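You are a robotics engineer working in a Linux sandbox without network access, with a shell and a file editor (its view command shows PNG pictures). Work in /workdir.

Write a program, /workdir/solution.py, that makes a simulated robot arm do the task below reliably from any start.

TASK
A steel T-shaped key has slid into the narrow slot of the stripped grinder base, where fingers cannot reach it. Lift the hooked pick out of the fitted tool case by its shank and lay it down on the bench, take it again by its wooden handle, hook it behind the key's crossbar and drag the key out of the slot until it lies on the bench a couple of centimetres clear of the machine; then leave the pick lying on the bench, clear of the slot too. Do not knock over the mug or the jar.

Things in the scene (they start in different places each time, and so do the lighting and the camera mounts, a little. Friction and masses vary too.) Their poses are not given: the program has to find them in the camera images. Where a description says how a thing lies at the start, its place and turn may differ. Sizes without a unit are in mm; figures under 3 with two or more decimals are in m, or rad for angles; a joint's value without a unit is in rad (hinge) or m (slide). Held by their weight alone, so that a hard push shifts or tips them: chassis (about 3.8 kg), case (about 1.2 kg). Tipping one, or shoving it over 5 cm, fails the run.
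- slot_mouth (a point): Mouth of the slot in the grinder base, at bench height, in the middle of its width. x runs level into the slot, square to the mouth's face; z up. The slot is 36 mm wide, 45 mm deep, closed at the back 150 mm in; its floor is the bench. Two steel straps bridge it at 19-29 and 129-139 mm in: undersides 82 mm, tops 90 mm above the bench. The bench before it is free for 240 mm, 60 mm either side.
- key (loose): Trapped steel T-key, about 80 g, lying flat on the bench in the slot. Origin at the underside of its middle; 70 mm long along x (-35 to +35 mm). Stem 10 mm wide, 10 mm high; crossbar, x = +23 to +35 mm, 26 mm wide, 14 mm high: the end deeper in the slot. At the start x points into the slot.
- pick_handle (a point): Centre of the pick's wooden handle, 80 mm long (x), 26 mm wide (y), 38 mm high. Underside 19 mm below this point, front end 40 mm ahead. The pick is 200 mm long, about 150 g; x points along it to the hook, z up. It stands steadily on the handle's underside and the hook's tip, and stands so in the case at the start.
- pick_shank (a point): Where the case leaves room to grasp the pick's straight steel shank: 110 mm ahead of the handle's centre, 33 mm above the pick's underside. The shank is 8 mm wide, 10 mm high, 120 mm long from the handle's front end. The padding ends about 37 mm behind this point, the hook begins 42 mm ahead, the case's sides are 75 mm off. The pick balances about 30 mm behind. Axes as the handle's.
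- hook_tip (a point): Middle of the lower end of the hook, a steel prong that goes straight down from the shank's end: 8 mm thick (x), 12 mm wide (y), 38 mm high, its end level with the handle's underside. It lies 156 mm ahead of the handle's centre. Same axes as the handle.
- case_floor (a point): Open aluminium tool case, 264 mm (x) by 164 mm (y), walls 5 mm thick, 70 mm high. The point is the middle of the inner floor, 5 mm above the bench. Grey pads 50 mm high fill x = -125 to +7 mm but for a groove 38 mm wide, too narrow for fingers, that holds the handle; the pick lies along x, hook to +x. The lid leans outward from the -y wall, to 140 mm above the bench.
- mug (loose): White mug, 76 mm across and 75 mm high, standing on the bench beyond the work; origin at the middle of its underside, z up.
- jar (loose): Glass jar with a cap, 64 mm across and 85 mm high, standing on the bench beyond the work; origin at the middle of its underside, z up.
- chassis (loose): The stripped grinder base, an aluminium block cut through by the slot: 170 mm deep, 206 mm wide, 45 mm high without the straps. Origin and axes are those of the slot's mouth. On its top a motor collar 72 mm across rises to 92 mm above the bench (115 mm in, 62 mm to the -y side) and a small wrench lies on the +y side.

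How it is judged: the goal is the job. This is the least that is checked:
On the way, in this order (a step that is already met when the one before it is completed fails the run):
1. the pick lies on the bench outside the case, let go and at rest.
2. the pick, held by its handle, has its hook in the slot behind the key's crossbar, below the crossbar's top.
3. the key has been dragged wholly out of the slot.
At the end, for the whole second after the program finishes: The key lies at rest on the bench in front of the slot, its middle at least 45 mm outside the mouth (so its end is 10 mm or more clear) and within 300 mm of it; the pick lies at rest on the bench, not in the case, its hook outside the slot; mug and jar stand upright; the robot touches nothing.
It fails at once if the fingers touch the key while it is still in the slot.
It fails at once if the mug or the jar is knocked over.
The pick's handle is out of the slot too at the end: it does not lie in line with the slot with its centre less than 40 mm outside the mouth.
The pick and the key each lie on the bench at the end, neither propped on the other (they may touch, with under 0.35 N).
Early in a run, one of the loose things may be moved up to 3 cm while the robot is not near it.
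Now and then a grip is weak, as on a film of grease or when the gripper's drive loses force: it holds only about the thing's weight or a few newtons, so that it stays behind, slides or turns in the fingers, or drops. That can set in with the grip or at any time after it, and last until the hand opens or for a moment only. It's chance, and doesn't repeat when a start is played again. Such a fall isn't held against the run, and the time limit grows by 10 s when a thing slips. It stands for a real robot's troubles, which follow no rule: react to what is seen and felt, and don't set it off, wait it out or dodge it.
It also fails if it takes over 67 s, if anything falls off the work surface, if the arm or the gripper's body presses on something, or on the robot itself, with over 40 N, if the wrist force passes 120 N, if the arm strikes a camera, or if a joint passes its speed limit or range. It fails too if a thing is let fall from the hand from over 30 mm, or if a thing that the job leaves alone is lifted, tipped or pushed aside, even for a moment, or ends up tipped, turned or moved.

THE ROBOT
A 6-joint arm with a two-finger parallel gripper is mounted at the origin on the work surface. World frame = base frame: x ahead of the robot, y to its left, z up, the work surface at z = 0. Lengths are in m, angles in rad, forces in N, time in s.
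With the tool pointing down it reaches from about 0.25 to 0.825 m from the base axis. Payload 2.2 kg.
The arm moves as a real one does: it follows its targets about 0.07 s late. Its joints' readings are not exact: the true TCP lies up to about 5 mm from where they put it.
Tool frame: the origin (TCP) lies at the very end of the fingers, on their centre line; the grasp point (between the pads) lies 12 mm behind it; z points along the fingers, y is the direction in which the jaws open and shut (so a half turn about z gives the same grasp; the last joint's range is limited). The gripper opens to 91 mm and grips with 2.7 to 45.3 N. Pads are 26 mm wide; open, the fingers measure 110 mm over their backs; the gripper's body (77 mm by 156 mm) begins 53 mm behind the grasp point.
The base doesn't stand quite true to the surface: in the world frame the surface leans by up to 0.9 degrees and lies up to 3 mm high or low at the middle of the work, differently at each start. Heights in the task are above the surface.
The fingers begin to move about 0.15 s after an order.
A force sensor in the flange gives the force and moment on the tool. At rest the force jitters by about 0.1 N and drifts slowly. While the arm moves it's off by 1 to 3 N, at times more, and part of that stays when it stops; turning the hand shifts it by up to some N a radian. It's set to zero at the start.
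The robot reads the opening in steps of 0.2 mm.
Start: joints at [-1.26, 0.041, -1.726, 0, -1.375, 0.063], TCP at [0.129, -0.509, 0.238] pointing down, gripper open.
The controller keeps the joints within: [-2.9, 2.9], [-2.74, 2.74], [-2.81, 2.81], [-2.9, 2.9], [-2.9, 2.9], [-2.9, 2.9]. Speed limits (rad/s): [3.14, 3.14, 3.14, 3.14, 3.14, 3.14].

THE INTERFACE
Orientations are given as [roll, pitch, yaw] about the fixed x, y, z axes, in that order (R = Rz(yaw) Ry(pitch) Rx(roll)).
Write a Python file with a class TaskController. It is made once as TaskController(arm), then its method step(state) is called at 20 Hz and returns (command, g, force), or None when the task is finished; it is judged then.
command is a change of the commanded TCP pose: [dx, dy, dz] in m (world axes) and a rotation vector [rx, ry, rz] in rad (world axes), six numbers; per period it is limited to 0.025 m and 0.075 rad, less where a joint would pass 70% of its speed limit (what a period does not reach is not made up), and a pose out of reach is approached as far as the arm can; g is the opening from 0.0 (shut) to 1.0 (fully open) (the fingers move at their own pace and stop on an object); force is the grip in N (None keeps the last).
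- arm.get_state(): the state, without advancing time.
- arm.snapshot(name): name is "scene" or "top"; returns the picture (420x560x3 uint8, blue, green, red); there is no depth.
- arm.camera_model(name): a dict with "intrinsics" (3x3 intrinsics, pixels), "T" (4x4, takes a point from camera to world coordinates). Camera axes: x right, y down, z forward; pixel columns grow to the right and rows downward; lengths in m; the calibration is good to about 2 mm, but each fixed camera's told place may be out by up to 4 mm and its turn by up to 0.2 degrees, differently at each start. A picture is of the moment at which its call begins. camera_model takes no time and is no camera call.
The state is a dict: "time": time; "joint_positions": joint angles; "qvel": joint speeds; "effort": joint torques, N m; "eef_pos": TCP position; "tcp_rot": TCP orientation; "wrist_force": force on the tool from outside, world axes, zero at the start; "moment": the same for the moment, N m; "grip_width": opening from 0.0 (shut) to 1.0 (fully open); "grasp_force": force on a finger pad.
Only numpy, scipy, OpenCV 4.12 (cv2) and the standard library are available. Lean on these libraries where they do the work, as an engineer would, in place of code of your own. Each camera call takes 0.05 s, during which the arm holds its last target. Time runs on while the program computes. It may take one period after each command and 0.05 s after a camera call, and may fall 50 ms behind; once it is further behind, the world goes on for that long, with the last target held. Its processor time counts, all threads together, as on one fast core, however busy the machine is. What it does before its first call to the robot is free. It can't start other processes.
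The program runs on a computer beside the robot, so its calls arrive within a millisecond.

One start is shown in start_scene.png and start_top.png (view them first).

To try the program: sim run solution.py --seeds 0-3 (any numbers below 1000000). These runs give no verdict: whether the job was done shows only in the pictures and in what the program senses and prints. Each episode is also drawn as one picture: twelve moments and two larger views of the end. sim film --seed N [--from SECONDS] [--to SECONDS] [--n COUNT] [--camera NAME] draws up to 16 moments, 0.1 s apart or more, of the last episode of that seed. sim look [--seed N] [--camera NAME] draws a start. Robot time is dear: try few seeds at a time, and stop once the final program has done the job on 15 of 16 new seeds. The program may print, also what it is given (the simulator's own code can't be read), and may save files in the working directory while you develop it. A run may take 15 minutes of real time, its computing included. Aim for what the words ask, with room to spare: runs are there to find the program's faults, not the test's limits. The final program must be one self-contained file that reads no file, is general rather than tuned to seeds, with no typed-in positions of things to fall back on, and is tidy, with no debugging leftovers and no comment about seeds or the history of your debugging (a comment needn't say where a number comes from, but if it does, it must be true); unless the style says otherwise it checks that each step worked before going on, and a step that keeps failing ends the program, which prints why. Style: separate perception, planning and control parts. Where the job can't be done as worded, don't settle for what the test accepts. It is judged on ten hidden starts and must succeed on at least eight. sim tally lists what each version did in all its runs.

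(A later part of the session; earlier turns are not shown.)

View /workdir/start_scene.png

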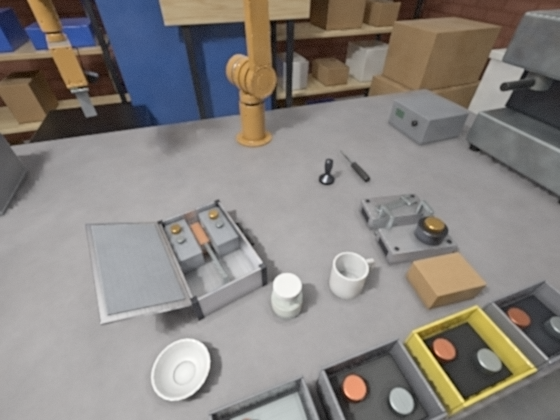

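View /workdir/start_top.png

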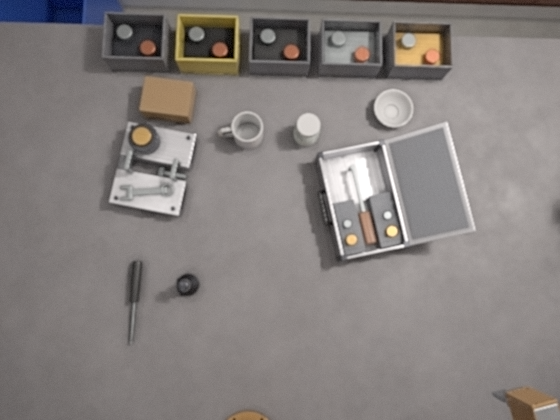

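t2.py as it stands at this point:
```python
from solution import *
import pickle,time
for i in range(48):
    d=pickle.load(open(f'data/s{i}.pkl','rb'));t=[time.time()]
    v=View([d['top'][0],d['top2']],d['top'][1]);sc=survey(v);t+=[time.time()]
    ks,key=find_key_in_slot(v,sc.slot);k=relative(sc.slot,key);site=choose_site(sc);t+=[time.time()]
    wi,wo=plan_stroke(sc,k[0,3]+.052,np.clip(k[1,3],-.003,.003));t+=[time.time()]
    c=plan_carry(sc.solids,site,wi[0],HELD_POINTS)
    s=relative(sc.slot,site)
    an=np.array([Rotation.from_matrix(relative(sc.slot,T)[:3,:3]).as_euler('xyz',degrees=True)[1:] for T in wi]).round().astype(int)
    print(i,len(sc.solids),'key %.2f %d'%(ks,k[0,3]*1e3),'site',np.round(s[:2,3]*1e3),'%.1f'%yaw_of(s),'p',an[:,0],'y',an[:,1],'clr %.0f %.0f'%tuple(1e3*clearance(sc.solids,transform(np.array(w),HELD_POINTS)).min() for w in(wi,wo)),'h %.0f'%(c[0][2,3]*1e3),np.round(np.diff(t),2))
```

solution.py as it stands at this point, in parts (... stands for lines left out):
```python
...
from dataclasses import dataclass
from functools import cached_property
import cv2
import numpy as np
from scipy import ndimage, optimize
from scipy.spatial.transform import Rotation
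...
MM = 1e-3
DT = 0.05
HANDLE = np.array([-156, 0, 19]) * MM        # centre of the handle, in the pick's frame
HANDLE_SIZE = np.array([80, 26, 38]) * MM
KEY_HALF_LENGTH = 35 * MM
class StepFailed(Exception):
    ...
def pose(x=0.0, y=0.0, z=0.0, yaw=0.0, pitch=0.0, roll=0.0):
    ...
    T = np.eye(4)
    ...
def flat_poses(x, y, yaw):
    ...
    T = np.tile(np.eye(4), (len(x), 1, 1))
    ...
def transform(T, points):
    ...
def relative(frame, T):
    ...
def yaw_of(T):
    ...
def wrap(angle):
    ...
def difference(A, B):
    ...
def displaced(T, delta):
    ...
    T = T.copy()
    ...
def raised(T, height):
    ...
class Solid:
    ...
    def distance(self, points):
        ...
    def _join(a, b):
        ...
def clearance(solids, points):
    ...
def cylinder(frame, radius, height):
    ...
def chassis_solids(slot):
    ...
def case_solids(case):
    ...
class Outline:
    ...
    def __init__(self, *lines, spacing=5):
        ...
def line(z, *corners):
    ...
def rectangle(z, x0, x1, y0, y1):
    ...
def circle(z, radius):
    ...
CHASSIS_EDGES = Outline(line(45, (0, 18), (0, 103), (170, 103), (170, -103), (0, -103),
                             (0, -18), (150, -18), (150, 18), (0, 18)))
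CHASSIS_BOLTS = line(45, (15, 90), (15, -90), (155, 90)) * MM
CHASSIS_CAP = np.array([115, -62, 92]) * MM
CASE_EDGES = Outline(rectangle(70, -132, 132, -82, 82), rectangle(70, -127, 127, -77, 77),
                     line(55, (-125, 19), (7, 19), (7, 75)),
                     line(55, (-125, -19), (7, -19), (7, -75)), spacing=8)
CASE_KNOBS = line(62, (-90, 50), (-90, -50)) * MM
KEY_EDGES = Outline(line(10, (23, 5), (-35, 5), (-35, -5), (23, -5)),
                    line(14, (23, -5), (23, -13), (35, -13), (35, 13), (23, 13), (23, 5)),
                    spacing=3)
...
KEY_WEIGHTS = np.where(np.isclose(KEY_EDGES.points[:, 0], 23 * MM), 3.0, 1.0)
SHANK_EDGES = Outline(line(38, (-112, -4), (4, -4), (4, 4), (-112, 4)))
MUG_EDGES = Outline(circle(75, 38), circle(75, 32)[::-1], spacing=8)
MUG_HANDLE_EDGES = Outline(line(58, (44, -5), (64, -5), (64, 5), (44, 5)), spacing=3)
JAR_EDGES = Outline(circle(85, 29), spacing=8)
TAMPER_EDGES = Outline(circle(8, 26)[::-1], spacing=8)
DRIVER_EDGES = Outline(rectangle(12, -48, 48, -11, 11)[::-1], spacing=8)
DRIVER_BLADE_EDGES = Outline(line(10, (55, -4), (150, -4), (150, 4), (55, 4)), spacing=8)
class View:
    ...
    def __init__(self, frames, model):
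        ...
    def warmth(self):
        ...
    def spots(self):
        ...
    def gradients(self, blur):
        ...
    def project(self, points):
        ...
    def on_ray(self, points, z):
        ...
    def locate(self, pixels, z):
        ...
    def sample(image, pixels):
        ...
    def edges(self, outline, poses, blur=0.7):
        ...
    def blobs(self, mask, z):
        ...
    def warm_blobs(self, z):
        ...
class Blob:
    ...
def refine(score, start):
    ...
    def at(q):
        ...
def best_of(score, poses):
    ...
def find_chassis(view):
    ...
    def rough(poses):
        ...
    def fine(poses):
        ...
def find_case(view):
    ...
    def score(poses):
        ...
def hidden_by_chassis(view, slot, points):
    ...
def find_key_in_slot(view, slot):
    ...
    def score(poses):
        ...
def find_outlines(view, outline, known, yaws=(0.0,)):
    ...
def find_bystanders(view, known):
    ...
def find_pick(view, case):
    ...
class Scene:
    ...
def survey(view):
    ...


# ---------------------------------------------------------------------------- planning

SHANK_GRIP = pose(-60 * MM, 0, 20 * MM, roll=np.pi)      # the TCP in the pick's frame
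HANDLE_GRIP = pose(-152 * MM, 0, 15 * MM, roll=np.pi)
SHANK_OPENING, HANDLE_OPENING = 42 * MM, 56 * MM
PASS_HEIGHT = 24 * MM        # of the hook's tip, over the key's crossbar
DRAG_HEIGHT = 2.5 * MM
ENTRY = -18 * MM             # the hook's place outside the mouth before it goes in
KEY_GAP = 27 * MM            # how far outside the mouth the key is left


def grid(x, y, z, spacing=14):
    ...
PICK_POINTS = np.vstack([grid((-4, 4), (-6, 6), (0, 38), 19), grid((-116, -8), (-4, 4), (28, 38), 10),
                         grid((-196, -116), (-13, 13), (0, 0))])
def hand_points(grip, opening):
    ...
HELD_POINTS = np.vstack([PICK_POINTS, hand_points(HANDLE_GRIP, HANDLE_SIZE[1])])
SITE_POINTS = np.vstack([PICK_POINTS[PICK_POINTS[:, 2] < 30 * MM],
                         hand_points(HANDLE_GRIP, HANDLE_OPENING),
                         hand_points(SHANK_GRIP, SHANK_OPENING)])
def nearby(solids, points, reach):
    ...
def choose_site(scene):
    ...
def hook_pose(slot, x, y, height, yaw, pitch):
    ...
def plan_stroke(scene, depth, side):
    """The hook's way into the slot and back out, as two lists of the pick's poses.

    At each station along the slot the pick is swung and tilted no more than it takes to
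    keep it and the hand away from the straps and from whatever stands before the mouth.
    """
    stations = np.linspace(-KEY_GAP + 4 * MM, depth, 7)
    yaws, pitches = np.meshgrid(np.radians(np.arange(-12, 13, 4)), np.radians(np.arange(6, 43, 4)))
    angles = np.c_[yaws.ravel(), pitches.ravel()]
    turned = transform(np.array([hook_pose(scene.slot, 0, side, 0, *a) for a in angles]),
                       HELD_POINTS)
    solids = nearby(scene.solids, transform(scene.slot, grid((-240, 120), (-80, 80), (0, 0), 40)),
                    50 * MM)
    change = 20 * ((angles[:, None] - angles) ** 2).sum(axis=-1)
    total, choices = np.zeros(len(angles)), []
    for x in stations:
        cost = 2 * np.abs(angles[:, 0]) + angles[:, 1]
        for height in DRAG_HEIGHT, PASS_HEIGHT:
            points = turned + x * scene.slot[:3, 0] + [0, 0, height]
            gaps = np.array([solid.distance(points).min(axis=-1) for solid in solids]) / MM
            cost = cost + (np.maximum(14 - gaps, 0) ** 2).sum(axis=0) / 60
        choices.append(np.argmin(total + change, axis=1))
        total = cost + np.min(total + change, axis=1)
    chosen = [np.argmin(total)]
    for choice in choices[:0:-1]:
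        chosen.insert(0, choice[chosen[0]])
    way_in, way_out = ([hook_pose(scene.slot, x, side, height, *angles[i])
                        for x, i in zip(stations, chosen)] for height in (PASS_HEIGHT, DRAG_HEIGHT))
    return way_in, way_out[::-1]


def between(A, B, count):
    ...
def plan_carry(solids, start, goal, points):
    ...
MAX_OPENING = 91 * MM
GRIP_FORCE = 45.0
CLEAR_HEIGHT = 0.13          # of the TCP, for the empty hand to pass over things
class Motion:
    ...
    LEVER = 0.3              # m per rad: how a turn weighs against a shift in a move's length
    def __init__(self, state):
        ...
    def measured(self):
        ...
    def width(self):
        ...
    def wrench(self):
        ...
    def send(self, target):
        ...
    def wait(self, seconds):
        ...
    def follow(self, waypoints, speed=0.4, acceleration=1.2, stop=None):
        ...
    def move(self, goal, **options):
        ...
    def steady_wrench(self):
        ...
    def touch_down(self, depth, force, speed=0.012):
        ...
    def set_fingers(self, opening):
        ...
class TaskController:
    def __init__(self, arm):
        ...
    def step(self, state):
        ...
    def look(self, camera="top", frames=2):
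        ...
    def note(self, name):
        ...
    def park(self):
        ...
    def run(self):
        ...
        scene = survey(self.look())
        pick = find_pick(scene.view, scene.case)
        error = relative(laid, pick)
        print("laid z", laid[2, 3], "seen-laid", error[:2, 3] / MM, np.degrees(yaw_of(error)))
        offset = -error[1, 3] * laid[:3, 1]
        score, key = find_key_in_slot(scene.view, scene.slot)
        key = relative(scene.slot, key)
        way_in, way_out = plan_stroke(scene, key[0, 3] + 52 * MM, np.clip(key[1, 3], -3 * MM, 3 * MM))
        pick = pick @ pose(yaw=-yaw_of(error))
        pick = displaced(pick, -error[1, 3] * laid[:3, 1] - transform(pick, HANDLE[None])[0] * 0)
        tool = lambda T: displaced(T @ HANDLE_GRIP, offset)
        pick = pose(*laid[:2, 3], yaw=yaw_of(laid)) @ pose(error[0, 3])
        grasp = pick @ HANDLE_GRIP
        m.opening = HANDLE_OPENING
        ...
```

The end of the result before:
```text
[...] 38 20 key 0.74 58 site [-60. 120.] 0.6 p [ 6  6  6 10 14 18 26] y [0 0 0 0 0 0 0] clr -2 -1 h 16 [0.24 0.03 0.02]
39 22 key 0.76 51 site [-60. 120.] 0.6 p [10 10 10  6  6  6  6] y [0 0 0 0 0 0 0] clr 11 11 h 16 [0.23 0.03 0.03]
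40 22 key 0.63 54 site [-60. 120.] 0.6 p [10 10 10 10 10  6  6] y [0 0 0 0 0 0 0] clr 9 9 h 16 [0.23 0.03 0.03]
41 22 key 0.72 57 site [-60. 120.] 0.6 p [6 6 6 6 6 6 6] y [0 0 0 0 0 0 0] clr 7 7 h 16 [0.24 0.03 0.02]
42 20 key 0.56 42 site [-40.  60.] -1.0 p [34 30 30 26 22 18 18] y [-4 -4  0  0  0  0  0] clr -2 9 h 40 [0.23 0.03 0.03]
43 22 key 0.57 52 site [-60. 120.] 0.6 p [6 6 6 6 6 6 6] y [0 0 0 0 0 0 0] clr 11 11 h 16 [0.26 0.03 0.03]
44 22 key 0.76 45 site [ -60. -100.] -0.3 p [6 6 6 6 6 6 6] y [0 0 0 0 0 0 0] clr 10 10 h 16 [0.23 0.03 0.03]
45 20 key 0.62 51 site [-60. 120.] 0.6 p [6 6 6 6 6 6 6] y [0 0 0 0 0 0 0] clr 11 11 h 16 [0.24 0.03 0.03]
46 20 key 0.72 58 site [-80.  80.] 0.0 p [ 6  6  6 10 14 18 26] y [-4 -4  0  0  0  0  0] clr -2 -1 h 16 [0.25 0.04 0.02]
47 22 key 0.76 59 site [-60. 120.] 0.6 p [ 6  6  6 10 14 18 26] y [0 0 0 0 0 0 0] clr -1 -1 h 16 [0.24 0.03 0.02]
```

```bash
cd /workdir; python3 - <<'E'
s=open('p2.py').read()
s=s.replace("cost = cost + (np.maximum(14 - gaps, 0) ** 2).sum(axis=0) / 60","cost = cost + 12 * np.exp(-gaps / 3).sum(axis=0)").replace("key[0, 3] + 52 * MM","key[0, 3] + 49 * MM").replace("PASS_HEIGHT = 24","PASS_HEIGHT = 22")
open('p2.py','w').write(s)
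E
sed -i 's/+.052/+.049/' t2.py; cat p1.py p2.py > solution.py; cat solution.py tail.py > dev.py; OMP_NUM_THREADS=1 python3 t2.py | grep -v "p \[6 6 6 6 6 6 6\]"; time sim run dev.py --seeds 0-1; ls pics
```

```text
1 20 key 0.59 46 site [-40.  80.] -0.3 p [30 26 22 18 14 10 10] y [0 0 0 0 0 0 0] clr 7 11 h 40 [0.25 0.03 0.03]
5 22 key 0.68 45 site [-40.  60.] -0.6 p [10 10 10 10 10 10 10] y [0 0 0 0 0 0 0] clr 8 11 h 16 [0.24 0.03 0.03]
9 20 key 0.65 55 site [-60. 120.] 0.6 p [ 6  6 10 10 10 10 10] y [0 0 0 0 0 0 0] clr 6 10 h 16 [0.24 0.03 0.03]
10 20 key 0.58 51 site [-40.  60.] -0.6 p [26 30 34 38 38 38 34] y [0 0 0 0 0 0 0] clr -2 -2 h 40 [0.25 0.03 0.04]
11 20 key 0.72 43 site [ -60. -100.] -0.3 p [14 14 14 18 18 18 18] y [0 0 0 0 0 0 0] clr -3 11 h 16 [0.24 0.03 0.03]
22 20 key 0.68 51 site [-40. 120.] 0.3 p [10 10 10 10 10 10 10] y [0 0 0 0 0 0 0] clr 7 11 h 16 [0.23 0.03 0.03]
23 20 key 0.72 52 site [ -60. -100.] -0.3 p [14 10 10 10 10  6  6] y [0 0 0 0 0 0 0] clr 9 9 h 16 [0.24 0.03 0.03]
26 20 key 0.65 56 site [-40.  60.] -0.3 p [34 30 26 22 14 10  6] y [0 0 0 0 0 0 0] clr 9 11 h 40 [0.25 0.04 0.03]
27 22 key 0.74 59 site [-40. 120.] -1.0 p [26 26 26 26 26 26 30] y [0 0 0 0 0 0 0] clr -2 -3 h 52 [0.24 0.03 0.03]
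28 22 key 0.75 42 site [-60. 120.] 0.6 p [10 10 10 10  6  6  6] y [0 0 0 0 0 0 0] clr 10 10 h 16 [0.24 0.03 0.03]
32 22 key 0.76 55 site [ -60. -100.] -0.3 p [ 6  6 14 14 14 10 10] y [0 0 0 0 0 0 0] clr 6 9 h 16 [0.25 0.03 0.03]
35 20 key 0.68 44 site [-60. 100.] 0.3 p [42 42 38 34 34 34 34] y [0 0 0 0 0 0 0] clr -1 -3 h 40 [0.23 0.03 0.04]
39 22 key 0.76 51 site [-60. 120.] 0.6 p [10 10 10 10 10  6  6] y [0 0 0 0 0 0 0] clr 11 11 h 16 [0.24 0.03 0.03]
40 22 key 0.63 54 site [-60. 120.] 0.6 p [ 6 10 10 10 10 10 10] y [0 0 0 0 0 0 0] clr 6 9 h 16 [0.24 0.03 0.03]
42 20 key 0.56 42 site [-40.  60.] -1.0 p [34 30 30 26 22 18 18] y [-4 -4  0  0  0  0  0] clr -2 9 h 40 [0.24 0.03 0.03]
seed 0: ran (30.42 s, 0.57 s of it while the program computed)
  peaks (forces smoothed over 0.04 s; joint_speed as a share of its limit): {'wrist_N': 16.28, 'joint_speed': 0.32}
  printed:
    1.54 above case w 41.9 [-8.694 -2.341 -0.667 -0.078  0.238  0.067]
    2.69 at shank w 41.9 [-9.719 -3.383 -1.257 -0.113  0.313  0.072]
    3.99 gripped w 7.7 [-9.366 -3.034 -1.951 -0.111  0.285  0.062]
    5.09 lifted w 7.7 [-9.294 -3.054 -2.415 -0.109  0.289  0.07 ]
    7.14 over site w 7.7 [ -3.586 -16.769  -0.453  -0.476   0.148   0.174]
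    7.79 low w 7.7 [ -3.343 -17.445  -2.506  -0.553   0.158   0.167]
    9.24 touched True w 7.7 [ -4.087 -19.7     4.741  -0.466   0.276   0.202]
    11.74 parked w 41.9 [-10.931 -12.146  -0.102  -0.397   0.399   0.126]
    laid z 0.004632979662021891 seen-laid [-1.4266984 -1.7489531] 1.0202042268899494
    14.22 at handle w 55.9 [ -3.281 -17.273  -0.964  -0.585   0.147   0.162]
    15.47 gripped w 25.8 [ -3.409 -18.362  -1.519  -0.701   0.102   0.173]
    17.38 entry w 25.8 [ -8.416 -16.227  -0.996  -0.531   0.302   0.156]
    18.82 in w 25.8 [ -8.595 -13.894  -0.714  -0.465   0.297   0.154]
    21.12 floor True -0.4 w 25.8 [ -8.717 -16.067   2.486  -0.196   0.239   0.178]
    23.43 dragged w 25.8 [ -8.066 -14.904  -0.291  -0.464   0.289   0.152]
    26.38 down w 25.8 [ -5.755 -16.536  15.582  -0.338   0.718   0.177]
    28.98 end w 55.9 [-10.688  -9.997  -0.104  -0.361   0.406   0.117]
    saved 4a788e
seed 1: ran (32.02 s, 0.57 s of it while the program computed)
  peaks (forces smoothed over 0.04 s; joint_speed as a share of its limit): {'wrist_N': 9.82, 'joint_speed': 0.44}
  printed:
    1.96 above case w 41.9 [ 2.989  8.235 -0.261  0.107 -0.092  0.134]
    3.11 at shank w 41.9 [ 2.81   6.76  -1.283  0.051 -0.018  0.124]
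    4.41 gripped w 7.7 [ 1.684  7.831 -1.675  0.049 -0.038  0.13 ]
    5.51 lifted w 7.7 [ 2.226  7.663 -1.305  0.049 -0.043  0.134]
    7.11 over site w 7.7 [-5.897 13.491 -1.131  0.239  0.041  0.16 ]
    7.76 low w 7.7 [-4.865 10.161 -0.956  0.132  0.019  0.139]
    9.61 touched True w 7.7 [-6.149 10.092  6.935  0.207  0.183  0.181]
    12.46 parked w 41.9 [-0.624 10.396  0.688  0.023  0.04   0.173]
    laid z 0.0003855184540017022 seen-laid [4.93245493 2.37897331] 1.333647860507878
    15.07 at handle w 55.9 [-4.769 10.946 -0.283  0.084  0.029  0.153]
    16.32 gripped w 25.8 [-5.1900e+00  1.0414e+01  1.5650e+00 -4.9000e-02  4.0000e-03  1.4300e-01]
    18.22 entry w 25.8 [-7.176 11.353 -4.353  0.489  0.175  0.11 ]
    19.87 in w 25.8 [-6.912 10.566 -3.011  0.092  0.104  0.124]
    22.27 floor True -1.6 w 25.8 [-6.493 10.271 -0.183  0.25   0.09   0.125]
    24.87 dragged w 25.8 [-7.18  12.061 -4.847  0.521  0.176  0.111]
    27.92 down w 25.8 [-6.489 11.122 10.001  0.021  0.409  0.157]
    30.62 end w 55.9 [-0.488  9.354  0.866  0.015  0.061  0.167]
    saved 713cc4
seed 0 drawn, picture: /workdir/pics/film_50_0.png
seed 1 drawn, picture: /workdir/pics/film_50_1.png
2 run
film_50_0.png
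film_50_1.png

real	0m23.688s
user	0m0.025s
sys	0m0.005s
```

View /workdir/pics/film_50_1.png

```bash
cd /workdir; cat > show.py <<'E'
from solution import *
import pickle,sys
def plot(h,t0=0,t1=99):
    R=pickle.load(open(f'data/run_{h}.pkl','rb'));L=[l for l in R['log'] if t0<=l[0]['time']<=t1]
    t=np.array([l[0]['time'] for l in L]);W=1900
    ch={}
    for i,n in enumerate('xyz'):ch['F'+n]=[l[0]['wrist_force'][i] for l in L]
    Rm=[Rotation.from_euler('xyz',l[0]['tcp_rot']).as_matrix() for l in L]
    for i,n in enumerate('xyz'):ch['Mtool'+n]=[r[:,i]@l[0]['moment'] for r,l in zip(Rm,L)]
    ch['My-corr']=[r[:,1]@l[0]['moment'] for r,l in zip(Rm,L)];del ch['My-corr']
    ch['gf']=[l[0]['grasp_force'] for l in L];ch['w']=[l[0]['grip_width']*91 for l in L];ch['z']=[l[0]['eef_pos'][2] for l in L]
    ch['err']=[np.linalg.norm(l[0]['eef_pos']-l[1][:3,3])*1e3 for l in L]
    im=np.full((150*len(ch),W,3),255,'u1');X=lambda a:((a-t[0])/(t[-1]-t[0])*(W-1))
    for n in R['notes']:
        x=int(X(n[0]));cv2.line(im,(x,0),(x,9999),(200,200,200));cv2.putText(im,n[1][:8],(x,40),0,.4,(0,0,200))
    for k,(n,v) in enumerate(ch.items()):
        v=np.array(v);y=150*k+145-(v-v.min())/(np.ptp(v)+1e-9)*140
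        cv2.polylines(im,[np.c_[X(t),y].astype('i4')],False,(150,0,0),1,cv2.LINE_AA);cv2.putText(im,'%s %.3f..%.3f'%(n,v.min(),v.max()),(5,150*k+15),0,.5,(0,100,0));cv2.line(im,(0,150*k),(W,150*k),(0,0,0))
    cv2.imwrite('a.png',im)
def crops(h,sel=None):
    R=pickle.load(open(f'data/run_{h}.pkl','rb'));out=[]
    for t,n,ims,T in R['notes']:
        if sel and n.split()[0] not in sel: continue
        col=[]
        for c in('top','scene'):
            v=View([ims[c][0]],ims[c][1]);P=T[:3,3] if n not in('parked','end') else last
            u=v.project(P);col.append(cv2.resize(cv2.getRectSubPix(ims[c][0],(160,160),tuple(u)),None,fx=2.5,fy=2.5,interpolation=cv2.INTER_CUBIC))
        last=P;o=np.vstack(col);cv2.putText(o,n,(5,20),0,.6,(0,255,255),2);out.append(o)
    while len(out)%5:out.append(0*out[0])
    cv2.imwrite('b.png',np.vstack([np.hstack(out[i:i+5]) for i in range(0,len(out),5)]))
if __name__=='__main__':
    plot(sys.argv[1],*map(float,sys.argv[2:]));crops(sys.argv[1],'lifted over low parked at entry in dragged end'.split())
E
python3 show.py 4a788e
```

View /workdir/a.png

View /workdir/b.png

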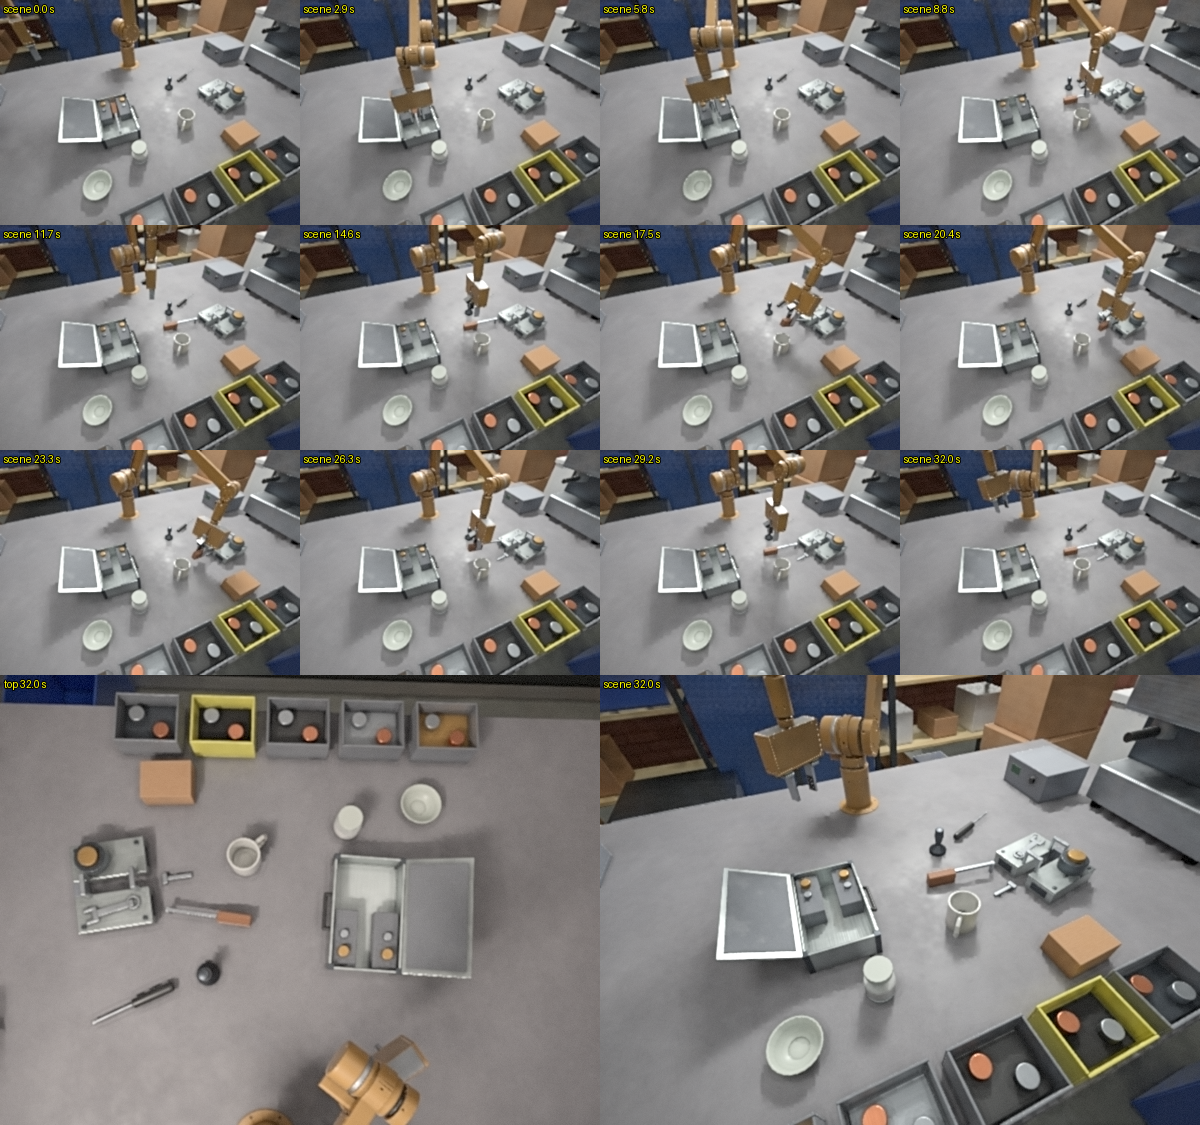

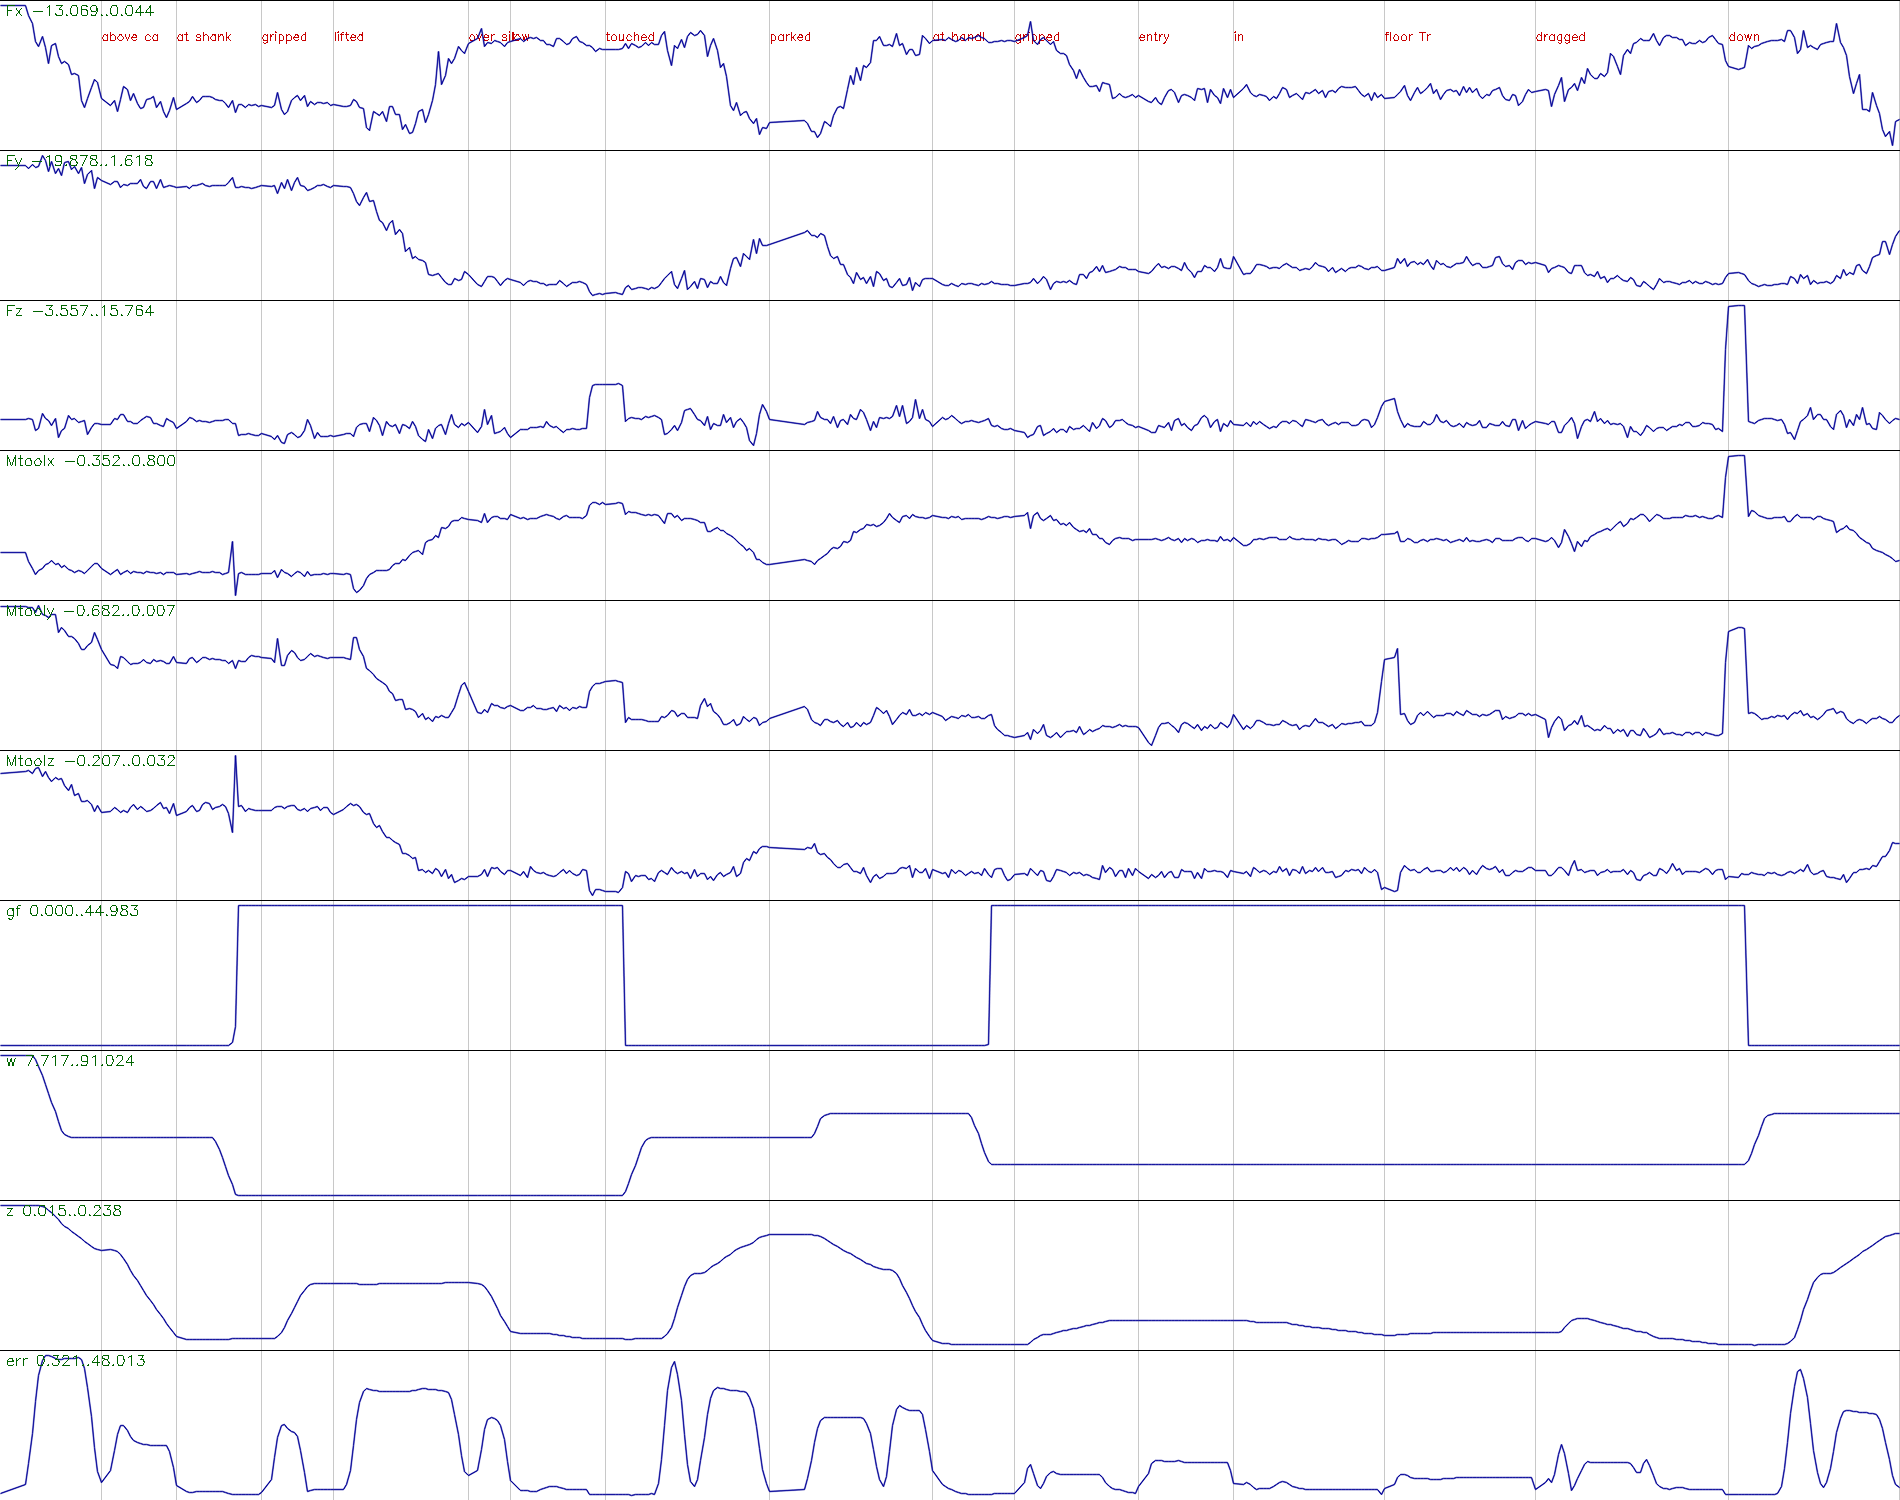

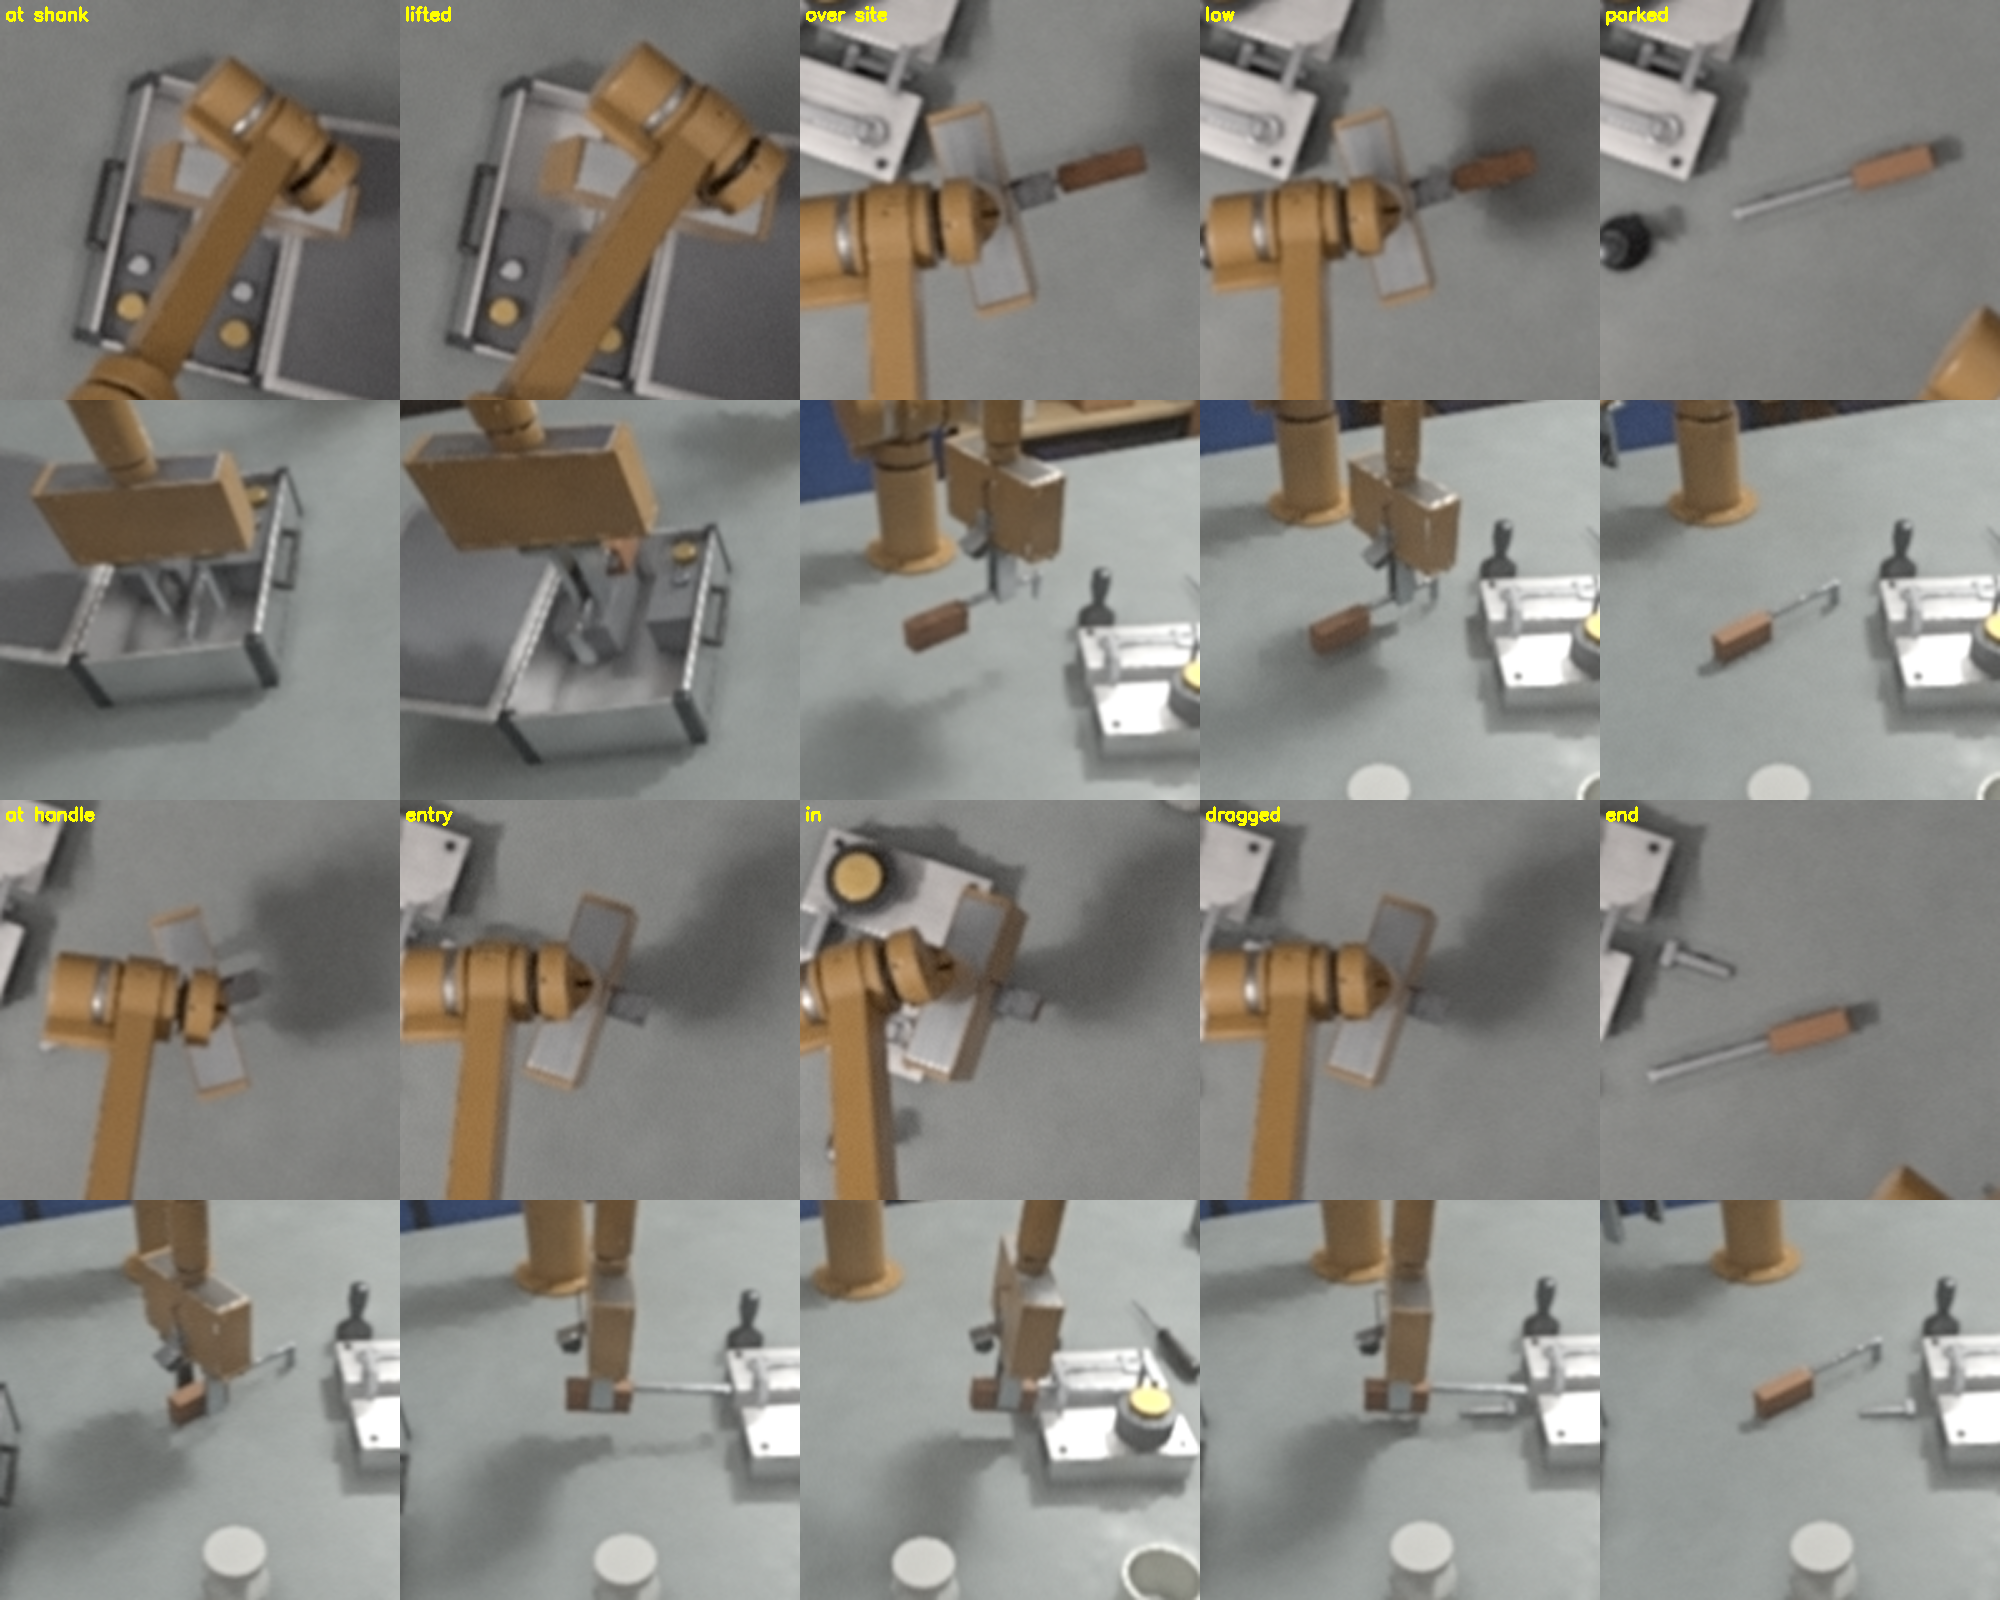

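```bash
cd /workdir; python3 - <<'E'
from solution import *
import pickle
R=pickle.load(open('data/run_4a788e.pkl','rb'));o=[]
for t,n,ims,T in R['notes']:
    if n in('entry','low'):
      for c in('top','scene'):
        v=View([ims[c][0]],ims[c][1]);u=v.project(transform(T,np.array([[-.04,0,-.08]]))[0]);S=7
        im=cv2.resize(cv2.getRectSubPix(ims[c][0],(71,71),tuple(u)),None,fx=S,fy=S,interpolation=cv2.INTER_CUBIC)
        for x in(-40,-60,-80):
          for z in((-60,-80,-100,-120) if c=='scene' else (-90,)):
            q=(v.project(transform(T,np.array([[x,0,z]])*MM)[0])-u+35.5)*S;cv2.circle(im,tuple(q.astype(int)),2,(0,0,255),-1)
        o.append(im)
cv2.imwrite('a.png',np.hstack(o))
E
```

View /workdir/a.png

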